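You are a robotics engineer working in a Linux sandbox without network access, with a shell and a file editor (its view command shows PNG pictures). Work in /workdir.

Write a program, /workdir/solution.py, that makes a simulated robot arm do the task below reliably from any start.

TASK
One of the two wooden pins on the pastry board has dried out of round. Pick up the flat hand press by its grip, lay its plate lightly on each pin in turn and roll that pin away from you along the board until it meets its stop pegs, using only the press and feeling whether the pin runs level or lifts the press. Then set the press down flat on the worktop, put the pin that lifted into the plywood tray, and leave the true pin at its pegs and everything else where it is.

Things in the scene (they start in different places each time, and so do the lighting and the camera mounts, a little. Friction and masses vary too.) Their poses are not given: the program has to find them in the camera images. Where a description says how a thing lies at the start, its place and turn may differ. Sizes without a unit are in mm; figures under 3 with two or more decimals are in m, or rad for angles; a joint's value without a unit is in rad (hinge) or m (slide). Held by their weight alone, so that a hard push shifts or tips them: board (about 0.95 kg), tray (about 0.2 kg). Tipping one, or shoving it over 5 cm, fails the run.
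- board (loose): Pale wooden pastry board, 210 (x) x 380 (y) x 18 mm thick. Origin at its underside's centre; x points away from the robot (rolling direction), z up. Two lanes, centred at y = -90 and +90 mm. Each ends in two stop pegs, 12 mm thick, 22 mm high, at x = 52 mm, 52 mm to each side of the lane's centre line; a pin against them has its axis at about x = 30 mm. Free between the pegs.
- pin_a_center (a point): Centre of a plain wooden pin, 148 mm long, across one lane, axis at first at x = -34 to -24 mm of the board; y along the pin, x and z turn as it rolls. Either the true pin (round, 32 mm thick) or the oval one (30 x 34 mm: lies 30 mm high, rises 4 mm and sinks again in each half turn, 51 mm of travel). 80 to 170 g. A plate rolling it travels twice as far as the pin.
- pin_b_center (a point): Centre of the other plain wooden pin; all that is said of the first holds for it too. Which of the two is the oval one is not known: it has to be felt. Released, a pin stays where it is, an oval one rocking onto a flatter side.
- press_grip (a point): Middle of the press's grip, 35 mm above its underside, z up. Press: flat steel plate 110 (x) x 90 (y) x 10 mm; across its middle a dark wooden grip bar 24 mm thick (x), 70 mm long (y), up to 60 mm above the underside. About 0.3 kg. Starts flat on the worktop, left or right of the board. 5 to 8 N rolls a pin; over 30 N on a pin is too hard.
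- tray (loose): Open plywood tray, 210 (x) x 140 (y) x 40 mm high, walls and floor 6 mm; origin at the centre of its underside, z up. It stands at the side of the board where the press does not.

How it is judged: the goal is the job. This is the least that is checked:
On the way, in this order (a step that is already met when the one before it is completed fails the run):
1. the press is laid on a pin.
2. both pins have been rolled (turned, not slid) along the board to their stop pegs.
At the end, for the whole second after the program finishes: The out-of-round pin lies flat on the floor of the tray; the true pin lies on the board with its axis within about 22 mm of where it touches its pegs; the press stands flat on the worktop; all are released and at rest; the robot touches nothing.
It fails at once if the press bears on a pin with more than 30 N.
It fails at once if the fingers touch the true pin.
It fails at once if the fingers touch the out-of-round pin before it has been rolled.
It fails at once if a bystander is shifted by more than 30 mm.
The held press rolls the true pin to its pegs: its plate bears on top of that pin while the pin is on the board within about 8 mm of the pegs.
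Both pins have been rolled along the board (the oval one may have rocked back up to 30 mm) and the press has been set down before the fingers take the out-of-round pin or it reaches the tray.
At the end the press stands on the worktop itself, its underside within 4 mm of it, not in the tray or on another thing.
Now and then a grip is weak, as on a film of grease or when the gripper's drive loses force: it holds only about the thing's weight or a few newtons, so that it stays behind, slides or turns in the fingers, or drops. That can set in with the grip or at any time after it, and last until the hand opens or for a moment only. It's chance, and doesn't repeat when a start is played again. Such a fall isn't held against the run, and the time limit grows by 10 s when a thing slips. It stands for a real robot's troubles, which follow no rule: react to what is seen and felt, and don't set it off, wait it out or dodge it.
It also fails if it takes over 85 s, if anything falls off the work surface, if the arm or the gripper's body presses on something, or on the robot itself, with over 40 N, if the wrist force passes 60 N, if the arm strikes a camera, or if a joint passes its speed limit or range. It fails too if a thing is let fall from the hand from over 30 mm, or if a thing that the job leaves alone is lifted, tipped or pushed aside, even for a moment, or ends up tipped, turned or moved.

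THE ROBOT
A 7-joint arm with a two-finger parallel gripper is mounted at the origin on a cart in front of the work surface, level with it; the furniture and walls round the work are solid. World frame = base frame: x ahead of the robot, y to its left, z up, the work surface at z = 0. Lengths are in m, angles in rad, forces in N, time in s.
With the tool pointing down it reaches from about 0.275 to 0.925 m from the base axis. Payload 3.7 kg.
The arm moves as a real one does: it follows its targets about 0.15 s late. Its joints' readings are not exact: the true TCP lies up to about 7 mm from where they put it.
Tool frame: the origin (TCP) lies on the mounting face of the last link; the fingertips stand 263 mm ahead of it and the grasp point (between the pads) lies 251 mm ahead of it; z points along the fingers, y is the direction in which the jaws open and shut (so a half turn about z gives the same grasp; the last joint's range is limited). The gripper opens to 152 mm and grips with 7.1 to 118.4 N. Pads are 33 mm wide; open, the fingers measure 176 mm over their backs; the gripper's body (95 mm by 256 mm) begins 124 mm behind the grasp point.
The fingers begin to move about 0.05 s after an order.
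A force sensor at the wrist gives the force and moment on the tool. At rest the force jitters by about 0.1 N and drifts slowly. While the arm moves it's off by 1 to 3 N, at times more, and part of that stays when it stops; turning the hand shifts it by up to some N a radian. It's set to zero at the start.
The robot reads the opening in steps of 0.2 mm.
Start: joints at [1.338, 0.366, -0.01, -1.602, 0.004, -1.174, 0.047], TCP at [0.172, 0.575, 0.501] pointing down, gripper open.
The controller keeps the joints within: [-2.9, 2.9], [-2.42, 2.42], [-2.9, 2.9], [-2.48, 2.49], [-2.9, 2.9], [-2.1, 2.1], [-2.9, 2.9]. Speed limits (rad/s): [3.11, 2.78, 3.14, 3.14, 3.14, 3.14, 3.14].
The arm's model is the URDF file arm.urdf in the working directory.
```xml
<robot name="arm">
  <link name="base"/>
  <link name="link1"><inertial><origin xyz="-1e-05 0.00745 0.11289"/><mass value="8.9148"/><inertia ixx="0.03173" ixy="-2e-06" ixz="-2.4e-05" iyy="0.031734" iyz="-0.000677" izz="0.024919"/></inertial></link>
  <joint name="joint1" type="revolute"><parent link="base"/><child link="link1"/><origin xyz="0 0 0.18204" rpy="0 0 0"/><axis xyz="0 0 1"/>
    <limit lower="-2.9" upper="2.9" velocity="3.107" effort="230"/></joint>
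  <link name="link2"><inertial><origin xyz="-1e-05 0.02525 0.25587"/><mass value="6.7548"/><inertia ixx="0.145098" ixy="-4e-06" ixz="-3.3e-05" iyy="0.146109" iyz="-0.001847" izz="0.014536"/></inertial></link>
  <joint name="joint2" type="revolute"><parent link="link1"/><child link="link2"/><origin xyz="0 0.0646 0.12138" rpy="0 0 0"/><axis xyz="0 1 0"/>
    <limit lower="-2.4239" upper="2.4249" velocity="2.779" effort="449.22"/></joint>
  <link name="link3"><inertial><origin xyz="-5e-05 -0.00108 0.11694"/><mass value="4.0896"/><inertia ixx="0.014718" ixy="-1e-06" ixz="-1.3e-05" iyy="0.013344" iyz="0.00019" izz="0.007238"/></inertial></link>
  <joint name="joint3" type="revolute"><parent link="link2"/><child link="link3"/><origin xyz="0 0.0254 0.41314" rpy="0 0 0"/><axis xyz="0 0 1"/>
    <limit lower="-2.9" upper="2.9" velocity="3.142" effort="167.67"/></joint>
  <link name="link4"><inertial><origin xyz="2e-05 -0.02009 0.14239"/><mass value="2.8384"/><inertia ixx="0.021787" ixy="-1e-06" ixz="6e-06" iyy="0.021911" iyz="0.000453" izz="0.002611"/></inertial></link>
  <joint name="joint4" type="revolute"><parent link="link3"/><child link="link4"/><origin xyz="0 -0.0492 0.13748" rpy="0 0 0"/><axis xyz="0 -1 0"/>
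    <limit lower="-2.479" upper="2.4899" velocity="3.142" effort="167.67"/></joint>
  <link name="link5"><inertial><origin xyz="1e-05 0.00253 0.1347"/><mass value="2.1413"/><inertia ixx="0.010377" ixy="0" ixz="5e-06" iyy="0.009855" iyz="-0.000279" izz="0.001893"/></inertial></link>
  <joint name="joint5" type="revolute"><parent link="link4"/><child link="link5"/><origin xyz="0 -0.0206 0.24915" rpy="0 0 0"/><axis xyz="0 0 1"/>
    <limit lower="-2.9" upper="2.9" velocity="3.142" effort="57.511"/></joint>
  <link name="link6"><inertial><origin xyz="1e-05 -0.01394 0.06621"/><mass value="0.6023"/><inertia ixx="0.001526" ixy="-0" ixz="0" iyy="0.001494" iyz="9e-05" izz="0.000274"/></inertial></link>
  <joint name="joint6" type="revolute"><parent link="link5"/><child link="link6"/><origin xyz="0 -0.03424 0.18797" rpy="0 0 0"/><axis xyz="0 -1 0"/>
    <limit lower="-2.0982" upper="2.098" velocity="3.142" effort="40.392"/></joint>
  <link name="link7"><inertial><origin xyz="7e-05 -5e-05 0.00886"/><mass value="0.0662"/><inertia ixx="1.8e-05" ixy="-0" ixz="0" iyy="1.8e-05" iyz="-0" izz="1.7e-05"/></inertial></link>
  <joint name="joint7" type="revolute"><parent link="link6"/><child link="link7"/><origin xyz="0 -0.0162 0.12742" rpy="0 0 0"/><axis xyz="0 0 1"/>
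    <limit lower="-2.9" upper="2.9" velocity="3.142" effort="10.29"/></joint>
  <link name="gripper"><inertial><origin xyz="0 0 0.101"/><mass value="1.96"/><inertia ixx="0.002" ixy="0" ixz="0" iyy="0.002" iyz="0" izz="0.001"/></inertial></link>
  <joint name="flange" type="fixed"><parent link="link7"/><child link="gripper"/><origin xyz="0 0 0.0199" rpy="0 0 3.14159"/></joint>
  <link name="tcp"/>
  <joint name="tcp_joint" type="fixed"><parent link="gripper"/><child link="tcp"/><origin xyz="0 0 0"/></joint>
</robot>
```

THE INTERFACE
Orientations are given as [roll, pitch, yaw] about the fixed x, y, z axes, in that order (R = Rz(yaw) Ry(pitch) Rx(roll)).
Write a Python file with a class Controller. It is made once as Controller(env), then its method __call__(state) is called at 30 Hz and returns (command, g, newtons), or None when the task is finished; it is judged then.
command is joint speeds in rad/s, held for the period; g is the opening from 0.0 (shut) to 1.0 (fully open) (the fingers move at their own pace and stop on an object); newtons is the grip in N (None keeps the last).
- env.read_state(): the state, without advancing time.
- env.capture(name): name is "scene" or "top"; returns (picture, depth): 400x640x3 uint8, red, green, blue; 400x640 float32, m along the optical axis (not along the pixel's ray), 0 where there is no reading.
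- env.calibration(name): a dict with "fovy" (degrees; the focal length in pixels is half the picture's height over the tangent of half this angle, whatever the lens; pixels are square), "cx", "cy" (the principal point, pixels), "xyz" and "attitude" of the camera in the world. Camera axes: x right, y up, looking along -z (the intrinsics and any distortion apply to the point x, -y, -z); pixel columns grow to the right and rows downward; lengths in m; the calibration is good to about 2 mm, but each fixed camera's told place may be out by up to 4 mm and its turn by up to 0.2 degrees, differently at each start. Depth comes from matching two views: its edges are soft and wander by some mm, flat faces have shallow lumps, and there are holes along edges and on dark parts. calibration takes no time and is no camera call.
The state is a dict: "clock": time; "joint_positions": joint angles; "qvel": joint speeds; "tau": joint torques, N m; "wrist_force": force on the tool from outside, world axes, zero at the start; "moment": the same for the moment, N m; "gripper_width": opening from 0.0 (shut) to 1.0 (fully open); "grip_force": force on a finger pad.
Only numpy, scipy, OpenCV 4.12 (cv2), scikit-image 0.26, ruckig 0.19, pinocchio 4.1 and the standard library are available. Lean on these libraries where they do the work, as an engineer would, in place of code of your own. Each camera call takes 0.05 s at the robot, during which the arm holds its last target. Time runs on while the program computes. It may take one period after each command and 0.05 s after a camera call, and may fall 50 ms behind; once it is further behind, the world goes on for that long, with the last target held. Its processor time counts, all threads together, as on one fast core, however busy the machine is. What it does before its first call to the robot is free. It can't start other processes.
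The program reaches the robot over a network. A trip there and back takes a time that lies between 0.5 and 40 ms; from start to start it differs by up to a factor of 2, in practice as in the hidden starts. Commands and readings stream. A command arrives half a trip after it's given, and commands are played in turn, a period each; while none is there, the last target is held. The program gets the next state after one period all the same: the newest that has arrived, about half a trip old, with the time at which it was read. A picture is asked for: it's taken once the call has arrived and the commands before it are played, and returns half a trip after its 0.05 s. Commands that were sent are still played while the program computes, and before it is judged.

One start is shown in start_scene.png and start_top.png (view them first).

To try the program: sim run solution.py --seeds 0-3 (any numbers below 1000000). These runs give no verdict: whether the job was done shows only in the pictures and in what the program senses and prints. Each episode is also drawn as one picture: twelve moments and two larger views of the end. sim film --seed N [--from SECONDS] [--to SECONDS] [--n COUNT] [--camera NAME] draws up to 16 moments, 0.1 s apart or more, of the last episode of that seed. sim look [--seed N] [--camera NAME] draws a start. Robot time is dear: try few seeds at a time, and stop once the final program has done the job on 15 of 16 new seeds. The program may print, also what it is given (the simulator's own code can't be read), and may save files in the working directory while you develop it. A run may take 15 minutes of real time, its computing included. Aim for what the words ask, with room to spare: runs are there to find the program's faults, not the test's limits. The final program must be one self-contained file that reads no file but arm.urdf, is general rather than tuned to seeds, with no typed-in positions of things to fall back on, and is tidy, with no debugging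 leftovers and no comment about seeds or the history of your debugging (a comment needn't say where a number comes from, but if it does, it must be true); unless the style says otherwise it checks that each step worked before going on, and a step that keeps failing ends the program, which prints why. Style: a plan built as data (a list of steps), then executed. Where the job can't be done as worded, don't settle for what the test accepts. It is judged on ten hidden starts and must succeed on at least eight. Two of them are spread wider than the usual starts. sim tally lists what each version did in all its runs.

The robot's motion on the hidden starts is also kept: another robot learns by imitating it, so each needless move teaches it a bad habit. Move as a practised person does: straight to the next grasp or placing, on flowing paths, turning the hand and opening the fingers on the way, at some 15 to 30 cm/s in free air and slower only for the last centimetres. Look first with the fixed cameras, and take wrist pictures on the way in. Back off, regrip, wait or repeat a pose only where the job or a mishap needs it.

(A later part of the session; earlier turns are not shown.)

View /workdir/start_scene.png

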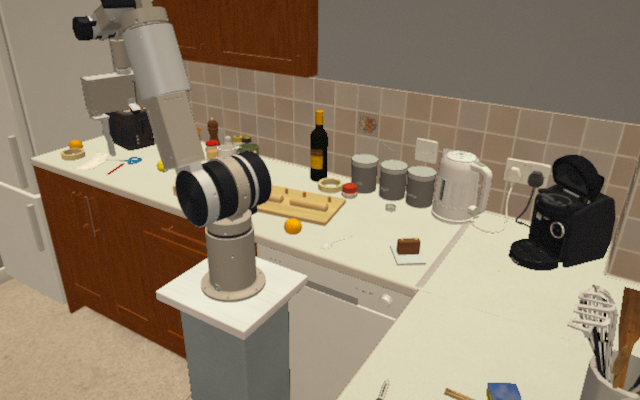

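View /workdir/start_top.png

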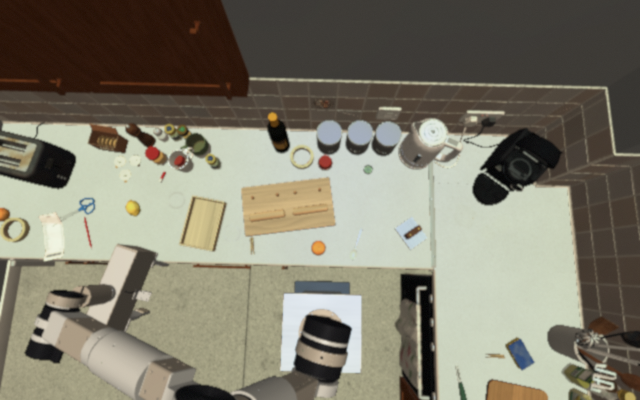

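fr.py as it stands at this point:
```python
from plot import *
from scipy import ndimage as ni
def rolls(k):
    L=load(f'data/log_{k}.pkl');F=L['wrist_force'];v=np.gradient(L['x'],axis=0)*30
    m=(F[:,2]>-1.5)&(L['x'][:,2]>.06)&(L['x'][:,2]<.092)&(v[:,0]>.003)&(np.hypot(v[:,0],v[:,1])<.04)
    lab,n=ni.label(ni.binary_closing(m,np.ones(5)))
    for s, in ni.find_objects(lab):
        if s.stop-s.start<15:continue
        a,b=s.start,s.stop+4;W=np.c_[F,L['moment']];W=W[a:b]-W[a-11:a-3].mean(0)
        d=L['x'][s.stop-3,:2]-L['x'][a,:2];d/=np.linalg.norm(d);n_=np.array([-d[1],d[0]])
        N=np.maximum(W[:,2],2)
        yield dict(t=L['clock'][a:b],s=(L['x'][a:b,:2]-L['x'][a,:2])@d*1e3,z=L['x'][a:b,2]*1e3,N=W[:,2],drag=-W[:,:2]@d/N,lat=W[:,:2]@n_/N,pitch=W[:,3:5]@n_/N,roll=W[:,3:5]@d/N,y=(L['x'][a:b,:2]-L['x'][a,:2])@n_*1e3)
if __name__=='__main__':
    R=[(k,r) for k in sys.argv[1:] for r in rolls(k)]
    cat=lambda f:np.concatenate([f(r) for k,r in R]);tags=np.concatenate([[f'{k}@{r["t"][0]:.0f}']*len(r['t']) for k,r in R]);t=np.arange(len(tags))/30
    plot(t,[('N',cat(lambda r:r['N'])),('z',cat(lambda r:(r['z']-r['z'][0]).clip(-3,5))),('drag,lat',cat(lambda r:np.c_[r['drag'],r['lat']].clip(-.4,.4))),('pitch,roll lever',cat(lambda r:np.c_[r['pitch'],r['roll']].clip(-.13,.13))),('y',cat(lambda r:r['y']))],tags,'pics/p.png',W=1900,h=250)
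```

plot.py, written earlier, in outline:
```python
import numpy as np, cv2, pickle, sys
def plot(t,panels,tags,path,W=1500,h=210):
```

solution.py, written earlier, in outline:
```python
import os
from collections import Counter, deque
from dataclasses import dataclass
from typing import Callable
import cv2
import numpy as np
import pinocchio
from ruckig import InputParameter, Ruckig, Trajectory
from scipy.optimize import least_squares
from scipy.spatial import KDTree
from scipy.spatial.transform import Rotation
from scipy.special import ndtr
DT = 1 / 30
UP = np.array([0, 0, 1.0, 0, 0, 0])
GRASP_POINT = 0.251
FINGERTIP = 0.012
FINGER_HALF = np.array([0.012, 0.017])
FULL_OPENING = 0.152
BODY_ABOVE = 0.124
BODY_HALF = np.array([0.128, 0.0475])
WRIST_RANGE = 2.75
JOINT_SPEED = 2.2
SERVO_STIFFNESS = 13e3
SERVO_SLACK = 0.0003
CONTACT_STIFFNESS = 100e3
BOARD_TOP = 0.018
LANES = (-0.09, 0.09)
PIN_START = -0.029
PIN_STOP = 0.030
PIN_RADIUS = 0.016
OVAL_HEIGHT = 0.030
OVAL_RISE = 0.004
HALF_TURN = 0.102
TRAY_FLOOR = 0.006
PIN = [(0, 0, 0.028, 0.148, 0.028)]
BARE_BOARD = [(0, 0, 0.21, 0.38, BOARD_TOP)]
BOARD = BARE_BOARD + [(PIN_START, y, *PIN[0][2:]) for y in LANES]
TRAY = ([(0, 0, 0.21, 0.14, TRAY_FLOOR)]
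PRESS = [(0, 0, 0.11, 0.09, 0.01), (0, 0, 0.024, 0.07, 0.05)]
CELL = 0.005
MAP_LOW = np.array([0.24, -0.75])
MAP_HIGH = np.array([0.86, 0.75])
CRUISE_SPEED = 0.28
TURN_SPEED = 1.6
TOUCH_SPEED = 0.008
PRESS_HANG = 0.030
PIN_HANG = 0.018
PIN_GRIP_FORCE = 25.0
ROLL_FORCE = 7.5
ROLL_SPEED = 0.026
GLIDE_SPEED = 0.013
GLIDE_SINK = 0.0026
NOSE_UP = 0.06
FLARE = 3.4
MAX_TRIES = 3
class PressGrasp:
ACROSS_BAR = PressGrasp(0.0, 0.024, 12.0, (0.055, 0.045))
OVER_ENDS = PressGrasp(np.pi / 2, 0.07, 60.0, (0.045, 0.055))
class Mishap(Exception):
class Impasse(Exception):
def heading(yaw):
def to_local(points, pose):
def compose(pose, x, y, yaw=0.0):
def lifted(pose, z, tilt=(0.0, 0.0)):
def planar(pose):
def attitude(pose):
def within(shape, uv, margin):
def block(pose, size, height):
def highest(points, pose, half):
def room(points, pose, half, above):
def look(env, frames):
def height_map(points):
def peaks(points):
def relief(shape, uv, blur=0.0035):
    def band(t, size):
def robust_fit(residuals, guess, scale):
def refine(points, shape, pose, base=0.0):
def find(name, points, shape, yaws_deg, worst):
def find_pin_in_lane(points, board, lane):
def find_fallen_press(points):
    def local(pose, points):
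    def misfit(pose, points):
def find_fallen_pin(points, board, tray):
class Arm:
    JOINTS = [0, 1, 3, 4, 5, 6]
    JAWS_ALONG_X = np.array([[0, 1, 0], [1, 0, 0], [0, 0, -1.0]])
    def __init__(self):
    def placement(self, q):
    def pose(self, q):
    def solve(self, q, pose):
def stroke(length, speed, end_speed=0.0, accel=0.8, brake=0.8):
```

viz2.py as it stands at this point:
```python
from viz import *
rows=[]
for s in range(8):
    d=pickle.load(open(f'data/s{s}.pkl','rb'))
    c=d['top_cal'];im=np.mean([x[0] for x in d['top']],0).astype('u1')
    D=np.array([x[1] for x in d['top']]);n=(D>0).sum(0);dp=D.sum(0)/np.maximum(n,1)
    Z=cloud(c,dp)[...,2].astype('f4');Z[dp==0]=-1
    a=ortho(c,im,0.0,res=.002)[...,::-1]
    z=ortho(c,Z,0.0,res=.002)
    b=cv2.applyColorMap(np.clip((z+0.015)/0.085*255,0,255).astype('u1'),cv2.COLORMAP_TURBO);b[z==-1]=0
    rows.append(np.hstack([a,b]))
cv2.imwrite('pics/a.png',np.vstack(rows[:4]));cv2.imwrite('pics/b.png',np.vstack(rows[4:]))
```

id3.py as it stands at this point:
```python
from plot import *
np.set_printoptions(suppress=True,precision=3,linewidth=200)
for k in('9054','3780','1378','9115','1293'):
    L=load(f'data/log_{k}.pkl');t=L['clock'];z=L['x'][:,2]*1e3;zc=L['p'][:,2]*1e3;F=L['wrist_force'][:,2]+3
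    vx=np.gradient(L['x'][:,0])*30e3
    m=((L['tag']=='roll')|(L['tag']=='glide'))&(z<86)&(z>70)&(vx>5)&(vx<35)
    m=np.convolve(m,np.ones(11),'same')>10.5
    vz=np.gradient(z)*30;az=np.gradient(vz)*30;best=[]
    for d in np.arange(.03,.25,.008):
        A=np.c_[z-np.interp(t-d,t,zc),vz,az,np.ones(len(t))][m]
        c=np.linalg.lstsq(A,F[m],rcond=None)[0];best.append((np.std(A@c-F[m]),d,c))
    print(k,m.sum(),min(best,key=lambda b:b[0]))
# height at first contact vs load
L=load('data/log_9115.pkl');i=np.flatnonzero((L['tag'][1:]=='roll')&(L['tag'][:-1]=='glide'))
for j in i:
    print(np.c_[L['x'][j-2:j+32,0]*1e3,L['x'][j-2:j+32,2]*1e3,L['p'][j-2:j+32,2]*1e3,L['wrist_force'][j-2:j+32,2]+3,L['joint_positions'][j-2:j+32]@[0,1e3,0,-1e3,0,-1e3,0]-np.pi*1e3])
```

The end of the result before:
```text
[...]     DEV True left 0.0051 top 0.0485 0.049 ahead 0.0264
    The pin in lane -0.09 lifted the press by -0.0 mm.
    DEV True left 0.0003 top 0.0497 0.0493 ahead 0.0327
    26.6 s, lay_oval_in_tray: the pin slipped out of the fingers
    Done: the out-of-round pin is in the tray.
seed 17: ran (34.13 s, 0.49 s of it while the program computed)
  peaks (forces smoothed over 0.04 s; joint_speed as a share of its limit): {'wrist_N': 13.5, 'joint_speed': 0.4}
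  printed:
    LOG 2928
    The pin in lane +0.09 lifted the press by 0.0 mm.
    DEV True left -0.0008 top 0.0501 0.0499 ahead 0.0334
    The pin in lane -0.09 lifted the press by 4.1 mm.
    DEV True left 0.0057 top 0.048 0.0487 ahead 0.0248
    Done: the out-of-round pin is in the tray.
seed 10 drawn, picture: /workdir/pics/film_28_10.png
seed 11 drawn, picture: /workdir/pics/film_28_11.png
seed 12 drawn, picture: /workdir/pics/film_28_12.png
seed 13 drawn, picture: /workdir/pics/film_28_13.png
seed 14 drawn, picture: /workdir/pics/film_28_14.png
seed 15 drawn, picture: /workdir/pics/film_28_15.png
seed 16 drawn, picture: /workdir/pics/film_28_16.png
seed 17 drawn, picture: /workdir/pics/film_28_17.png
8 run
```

```bash
cd /workdir; cat > ends.py <<'E'
import cv2,sys,numpy as np
ims=[]
for f in sys.argv[1:]:
    im=cv2.imread(f);a=cv2.resize(im[800:1000,110:490],None,fx=1.25,fy=1.25);b=cv2.resize(im[830:1000,790:1090],(441,250))
    c=np.hstack([a,b]);cv2.putText(c,f.split('_')[-1][:-4],(5,20),0,.7,(0,0,255),2);ims.append(c)
if len(ims)%2:ims.append(ims[0]*0)
cv2.imwrite('pics/a.png',np.vstack([np.hstack(ims[i:i+2]) for i in range(0,len(ims),2)]))
E
python3 ends.py pics/film_28_*.png; python3 fr.py 9347 2364 6667; python3 plot.py data/log_1496.pkl 23 99 pics/q.png
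```

View /workdir/pics/a.png

View /workdir/pics/p.png

View /workdir/pics/q.png

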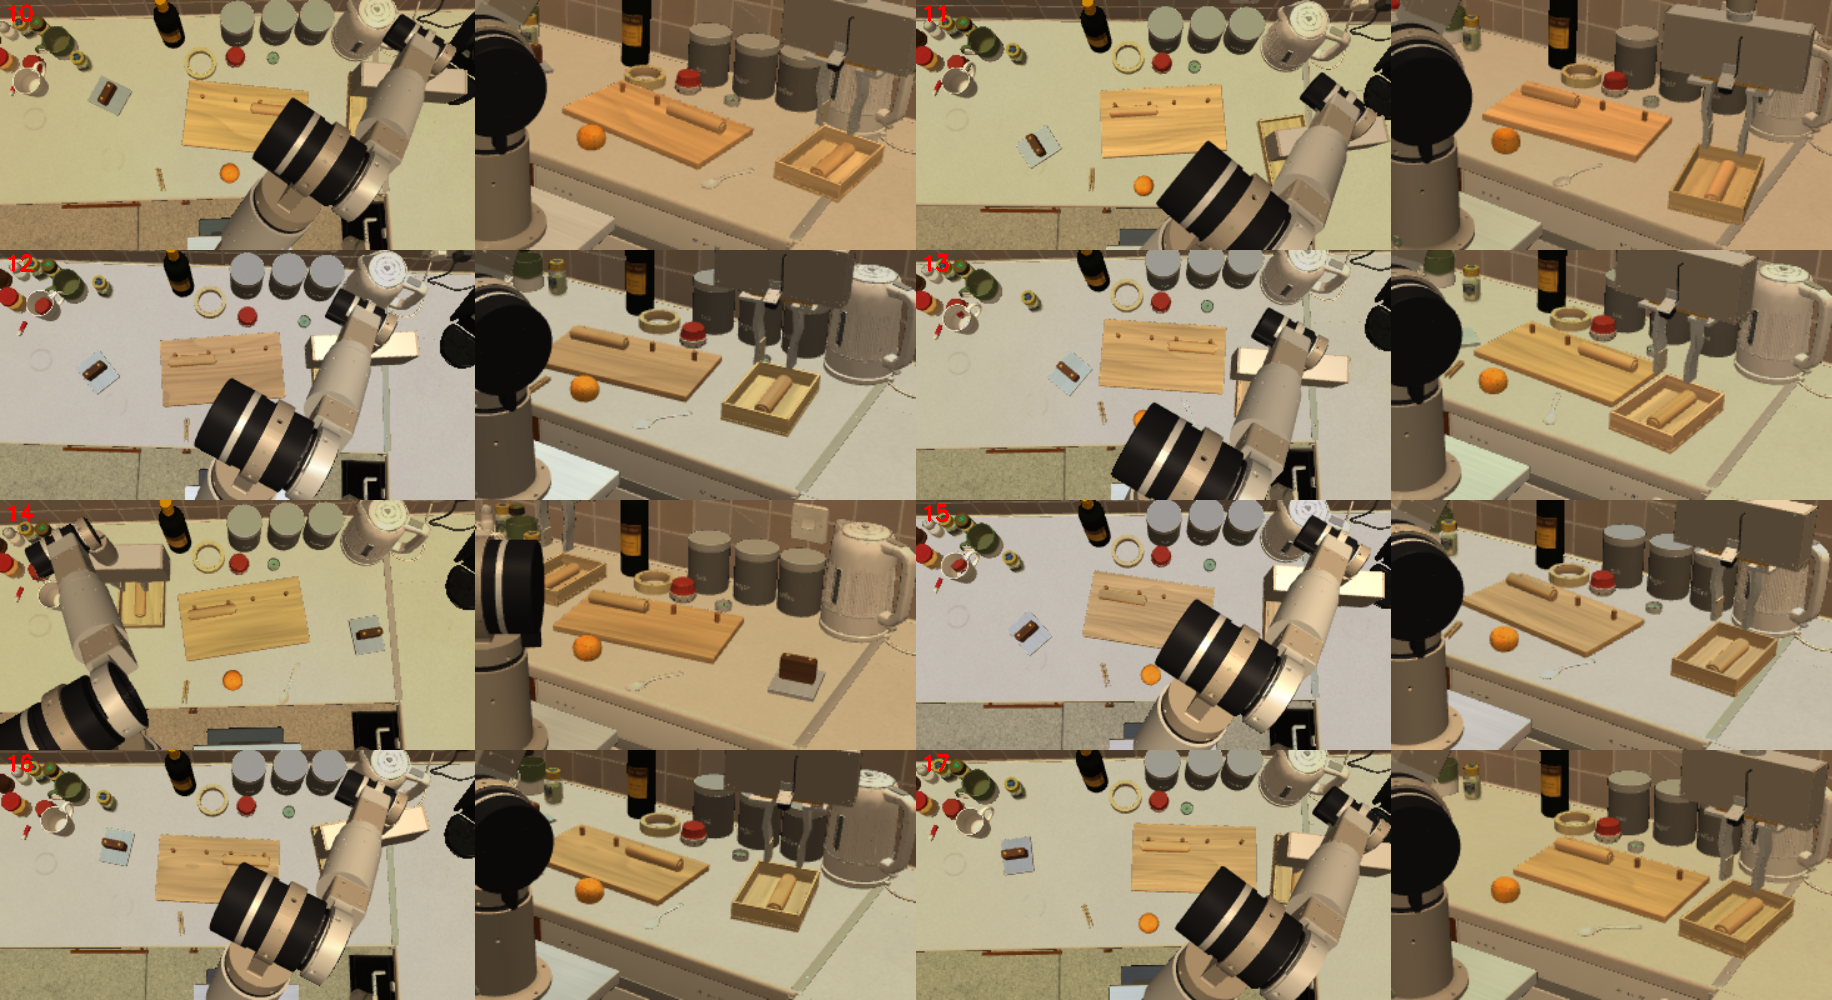

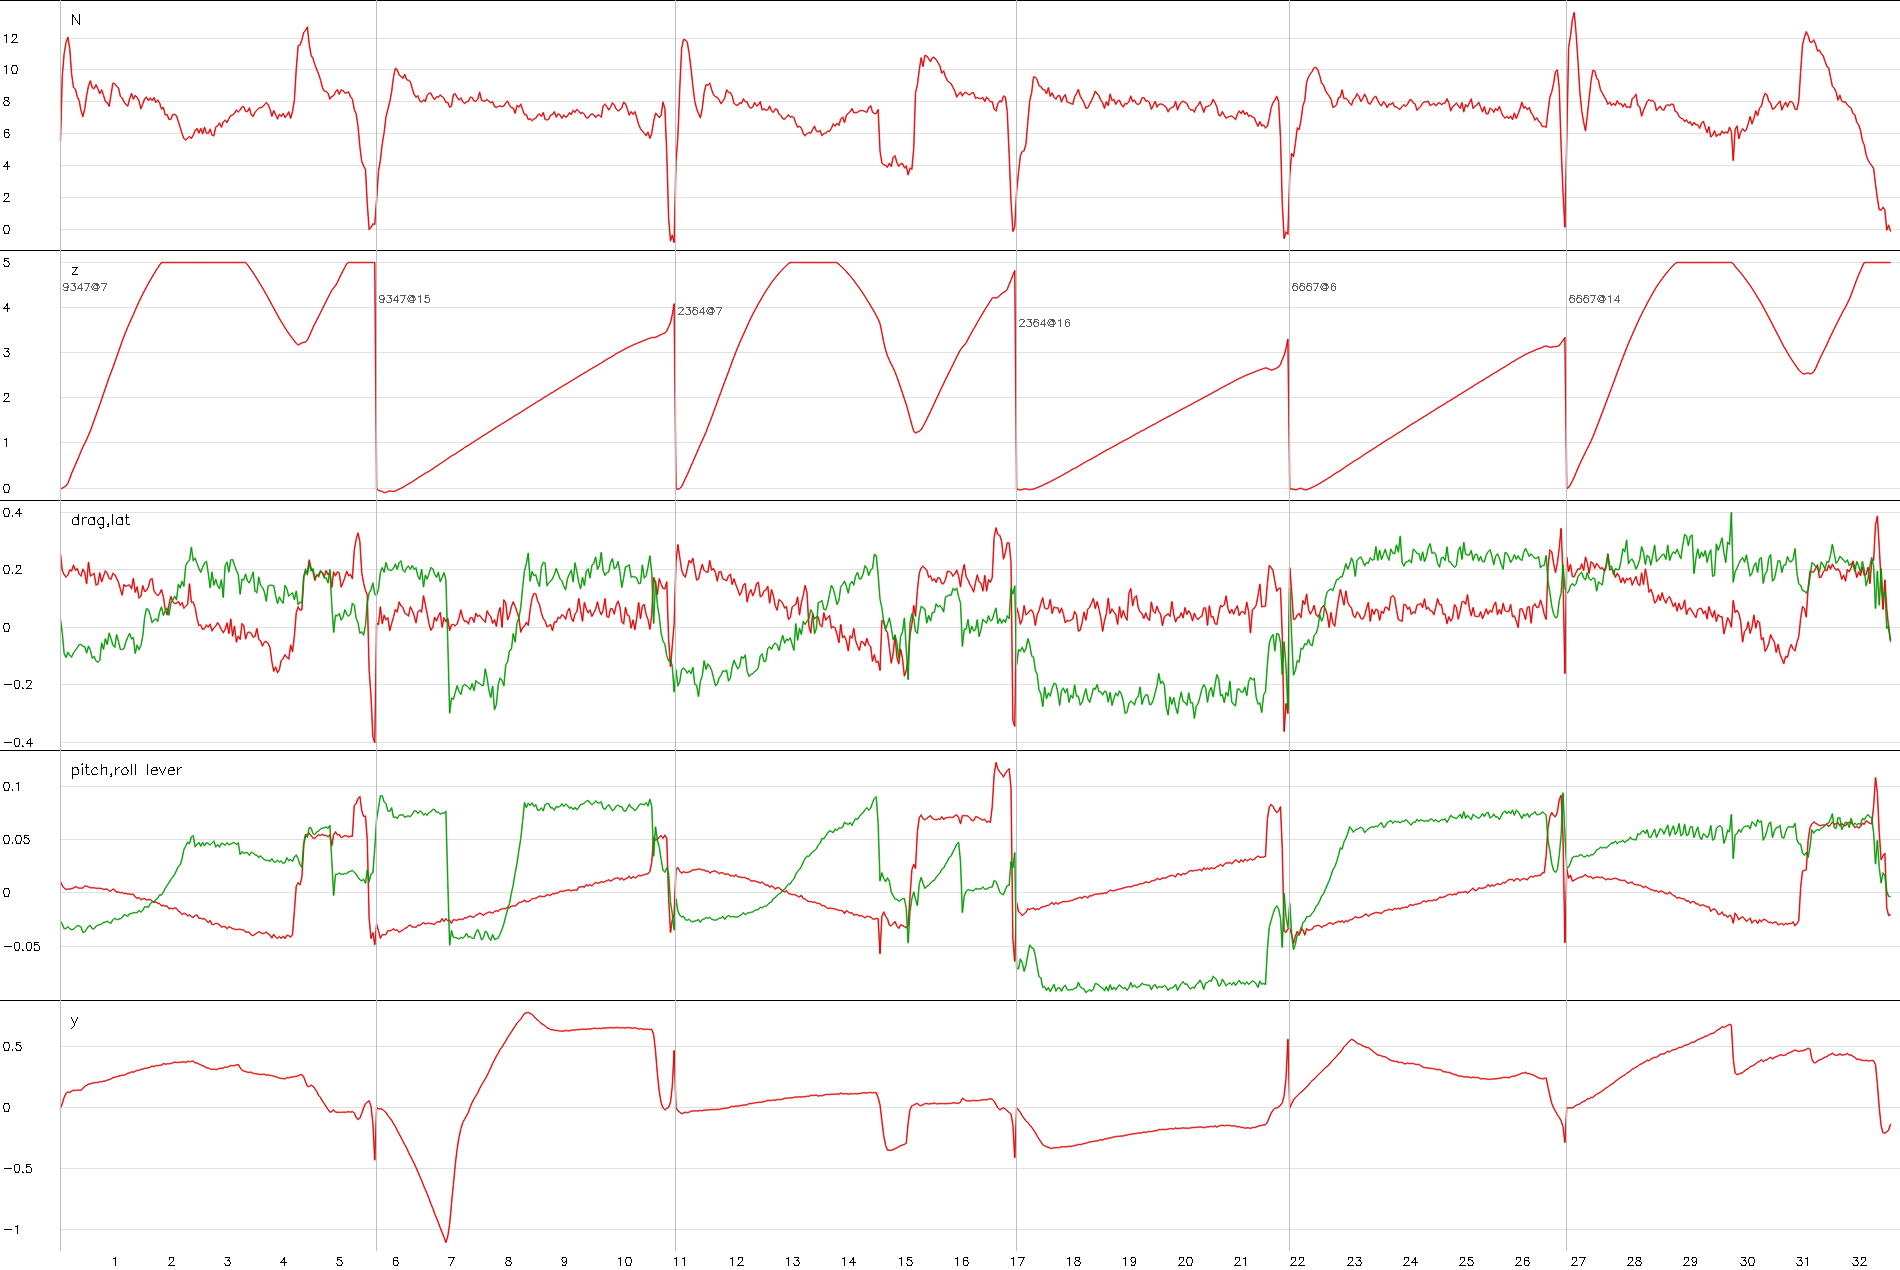

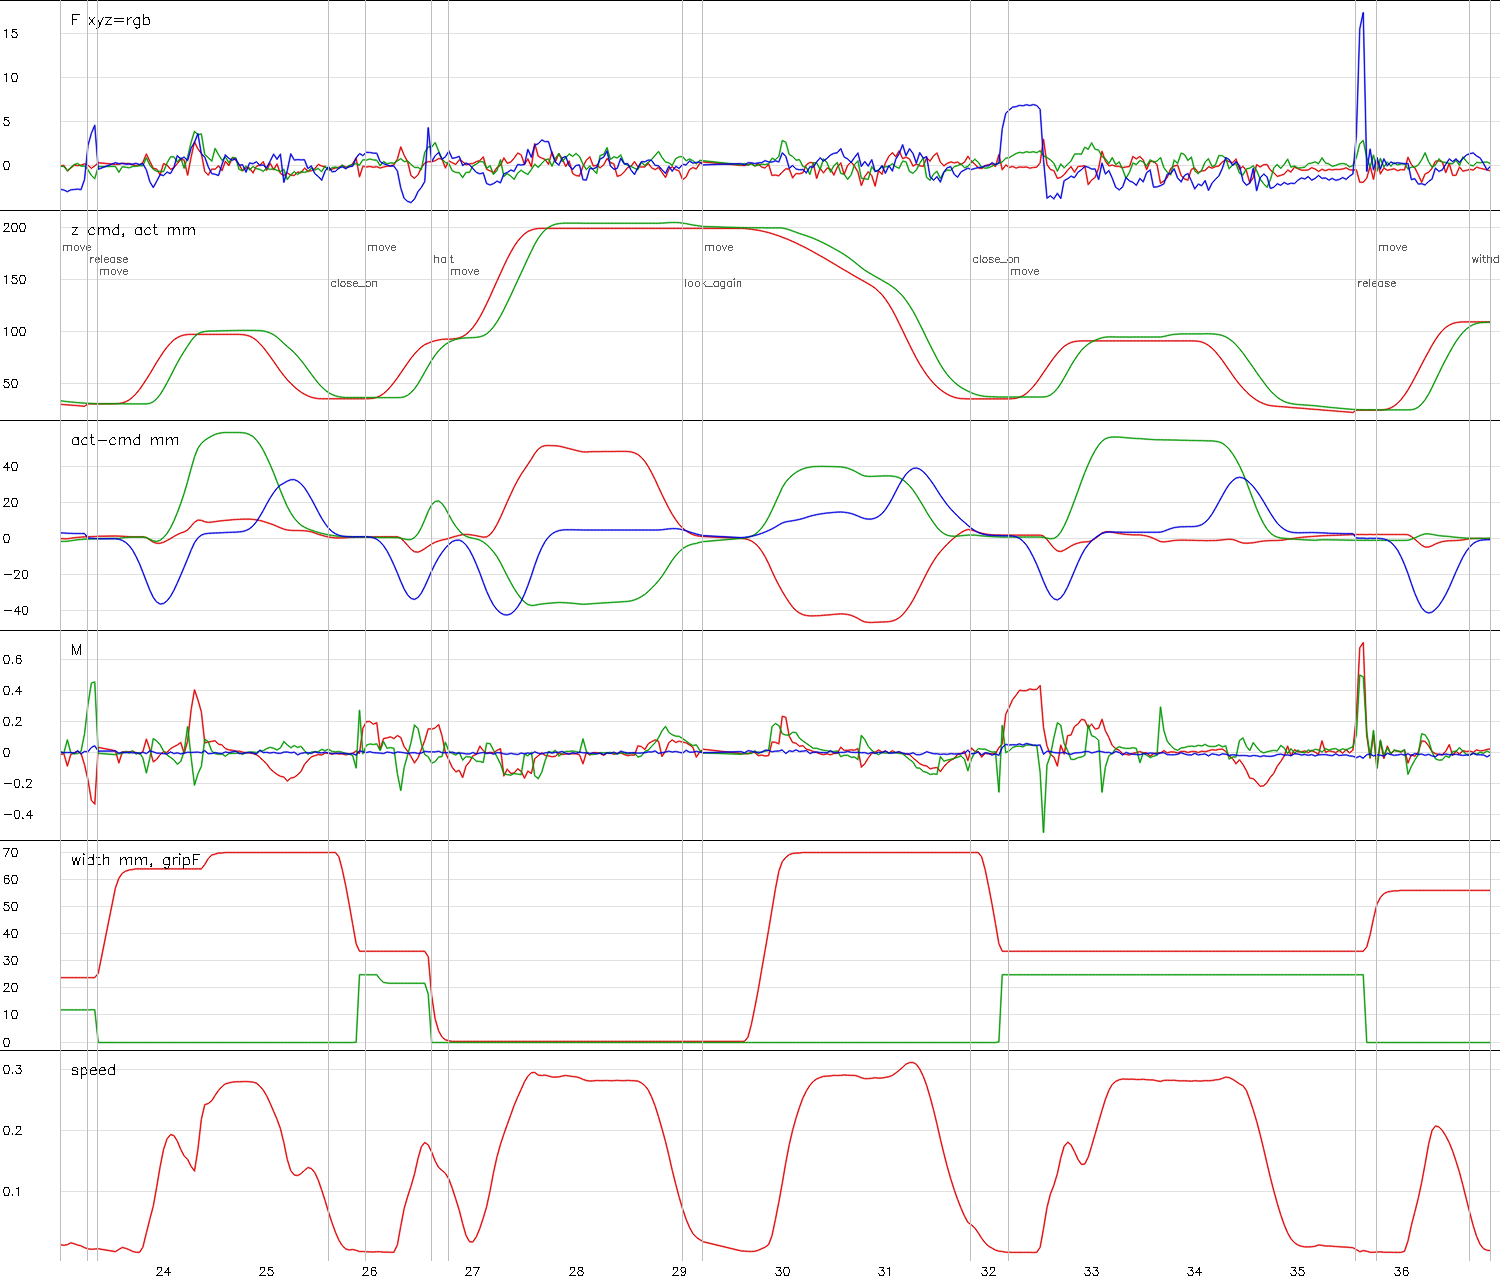

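```bash
cd /workdir; python3 - <<'E'
from plot import *
from solution import *
np.set_printoptions(suppress=True,precision=3,linewidth=200)
for k in '9347 4832 6667 2364 5139 1375 1496 2928'.split():
    L=load(f'data/log_{k}.pkl');x=L['x'];tag=L['tag'];o=[]
    for i in np.flatnonzero((tag[1:]!=tag[:-1])):
        if tag[i] in('close_on','release'):
            w=L['gripper_width'][i+8]*152
            o.append((str(tag[i][:3]),[round(float(np.hypot(*(x[i+np.argmax(x[i:,2]>x[i,2]+h),:2]-x[i,:2]))*1e3)) for h in(.003,.02,.036,.045)]))
        if tag[i+1]=='close_on':
            j=i+9;o.append(('in',[round(float(np.hypot(*(x[j-np.argmax(x[j::-1,2]>x[j,2]+h),:2]-x[j,:2]))*1e3)) for h in(.02,.03,.042)]))
    S=pickle.load(open(f'data/shots_{k}.pkl','rb'))
    class E:
        def __init__(s,i):s.i=i
        def calibration(s,n):return S[0][1]
        def capture(s,n):s.i+=1;return S[s.i-1][2]
    P=look(E(0),2);b=find('b',P,BOARD,range(-42,43,6),.12);P=look(E(2),1)
    print(k,b,[None if p is None else round(float(p[0]),4) for p in[find_pin_in_lane(P,b,l) for l in LANES]],o)
E
cat > inject.py <<'E'

_B2=Controller
_CASES=__CASES__
class Controller(_B2):
    """dev only: (step name, arg, seconds after it starts, kind)"""
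    def __init__(s,env):
        super().__init__(env); s._case=_CASES[s._id]; s._t0=None; s._w=None; s._over=False; print('CASE',s._case)
        name=s._case[0]; f=getattr(s,name)
        def g(*a):
            if s._t0 is None and a==s._case[1]: s._t0=s.state['clock']
            yield from f(*a)
        setattr(s,name,g)
    def __call__(s,st):
        r=super().__call__(st)
        if r is None or s._t0 is None or s._over: return r
        t=st['clock']-s._t0-s._case[2]; kind=s._case[3]
        if t<0: return r
        if s._w is None: s._w=s.width
        if kind=='weak':
            if r[1]>0: s._over=True; return r
            s._w+=np.clip((st['grip_force']-s._case[4])*4e-6,-2e-5,4e-5)
            return r[0],s._w/.152,r[2]
        if t>kind: s._over=True; return r
        return r[0],(s._w+.002)/.152,r[2]
E
inj(){ (cat solution.py wrap.py; sed "s/__CASES__/$1/" inject.py) > dev.py; }
inj "{'9347':('roll',(0,),0.8,.5),'4832':('roll',(1,),0.7,.5),'6667':('lay_oval_in_tray',(),1.0,.4),'2364':('roll',(0,),3.2,'weak',1.5)}"; sim run dev.py --seeds 10-13
```

```text
9347 [ 0.508 -0.026 -0.13 ] [0.03, 0.0212] [('in', [4, 5, 2]), ('clo', [11, 24, 35, 51]), ('rel', [5, 3, 2, 3]), ('in', [5, 7, 13]), ('clo', [7, 7, 5, 8]), ('rel', [5, 5, 3, 2])]
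4832 [ 0.518 -0.005  0.081] [0.0219, 0.0331] [('in', [3, 3, 3]), ('clo', [6, 22, 34, 49]), ('rel', [6, 4, 3, 3]), ('in', [5, 6, 11]), ('clo', [7, 8, 7, 13]), ('rel', [5, 10, 9, 9])]
6667 [0.51  0.062 0.08 ] [0.0191, 0.0275] [('in', [4, 5, 6]), ('clo', [8, 28, 49, 57]), ('rel', [6, 4, 3, 3]), ('in', [0, 3, 7]), ('clo', [7, 6, 4, 7]), ('rel', [4, 3, 1, 1])]
2364 [ 0.538 -0.001 -0.06 ] [0.0282, 0.0226] [('in', [3, 3, 3]), ('clo', [4, 11, 24, 31]), ('rel', [7, 8, 5, 4]), ('in', [5, 7, 14]), ('clo', [7, 7, 6, 11]), ('rel', [7, 9, 8, 7])]
5139 [0.526 0.008 0.124] [0.0226, 0.0284] [('in', [3, 1, 6]), ('clo', [8, 25, 38, 54]), ('rel', [5, 3, 2, 2]), ('in', [2, 5, 9]), ('clo', [7, 7, 6, 11]), ('rel', [5, 4, 2, 1])]
1375 [ 0.531  0.041 -0.169] [0.0218, 0.0286] [('in', [5, 6, 6]), ('clo', [5, 21, 39, 47]), ('rel', [5, 5, 3, 3]), ('in', [3, 3, 9]), ('clo', [7, 7, 4, 7]), ('rel', [3, 3, 1, 1])]
1496 [ 0.494  0.084 -0.063] [0.0321, 0.0257] [('in', [4, 3, 2]), ('clo', [13, 28, 50, 59]), ('rel', [4, 3, 2, 3]), ('in', [5, 6, 11]), ('clo', [7, 7, 5, 7]), ('in', [5, 10, 17]), ('clo', [8, 7, 6, 11]), ('rel', [7, 7, 5, 4])]
2928 [ 0.522 -0.102 -0.032] [0.0208, 0.0323] [('in', [4, 4, 1]), ('clo', [10, 29, 43, 59]), ('rel', [5, 3, 2, 2]), ('in', [1, 4, 13]), ('clo', [7, 7, 5, 8]), ('rel', [6, 6, 4, 3])]
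seed 10: ran (38.68 s, 0.57 s of it while the program computed)
  peaks (forces smoothed over 0.04 s; joint_speed as a share of its limit): {'wrist_N': 13.24, 'joint_speed': 0.42}
  printed:
    LOG 9347
    CASE ('roll', (0,), 0.8, 0.5)
    5.0 s, roll: the press slipped out of the fingers
    The pin in lane +0.09 lifted the press by 4.0 mm.
    DEV True left 0.0055 top 0.0511 0.0527 ahead 0.0364
    The pin in lane -0.09 lifted the press by 0.0 mm.
    DEV True left 0.0021 top 0.0497 0.0495 ahead 0.0316
    Done: the out-of-round pin is in the tray.
seed 11: ran (40.47 s, 0.6 s of it while the program computed)
  peaks (forces smoothed over 0.04 s; joint_speed as a share of its limit): {'wrist_N': 15.08, 'joint_speed': 0.63}
  printed:
    LOG 4832
    CASE ('roll', (1,), 0.7, 0.5)
    The pin in lane +0.09 lifted the press by -0.1 mm.
    DEV True left -0.0055 top 0.0501 0.0498 ahead 0.0338
    13.2 s, roll: the press slipped out of the fingers
    The pin in lane -0.09 lifted the press by 4.0 mm.
    DEV True left 0.0051 top 0.0468 0.048 ahead 0.023
    Done: the out-of-round pin is in the tray.
seed 12: ran (38.78 s, 0.64 s of it while the program computed)
  peaks (forces smoothed over 0.04 s; joint_speed as a share of its limit): {'wrist_N': 14.29, 'joint_speed': 0.42}
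  printed:
    LOG 6667
    CASE ('lay_oval_in_tray', (), 1.0, 0.4)
    The pin in lane +0.09 lifted the press by 0.0 mm.
    DEV True left 0.0051 top 0.0504 0.0503 ahead 0.033
    The pin in lane -0.09 lifted the press by 4.1 mm.
    DEV True left 0.0007 top 0.0481 0.0499 ahead 0.0264
    28.3 s, lay_oval_in_tray: the pin slipped out of the fingers
    Done: the out-of-round pin is in the tray.
seed 13: ran (28.88 s, 0.47 s of it while the program computed)
  peaks (forces smoothed over 0.04 s; joint_speed as a share of its limit): {'wrist_N': 21.44, 'joint_speed': 0.41}
  printed:
    LOG 2364
    CASE ('roll', (0,), 3.2, 'weak', 1.5)
    DEV True left 0.0135 top 0.0489 0.038 ahead 0.0294
    The grip on the press is weak: gripping it anew while the pin bears it.
    The pin in lane -0.09 lifted the press by 0.2 mm.
    DEV True left 0.0082 top 0.0564 0.0571 ahead 0.0464
    Done: the out-of-round pin is in the tray.
seed 10 drawn, picture: /workdir/pics/film_32_10.png
seed 11 drawn, picture: /workdir/pics/film_32_11.png
seed 12 drawn, picture: /workdir/pics/film_32_12.png
seed 13 drawn, picture: /workdir/pics/film_32_13.png
4 run
```

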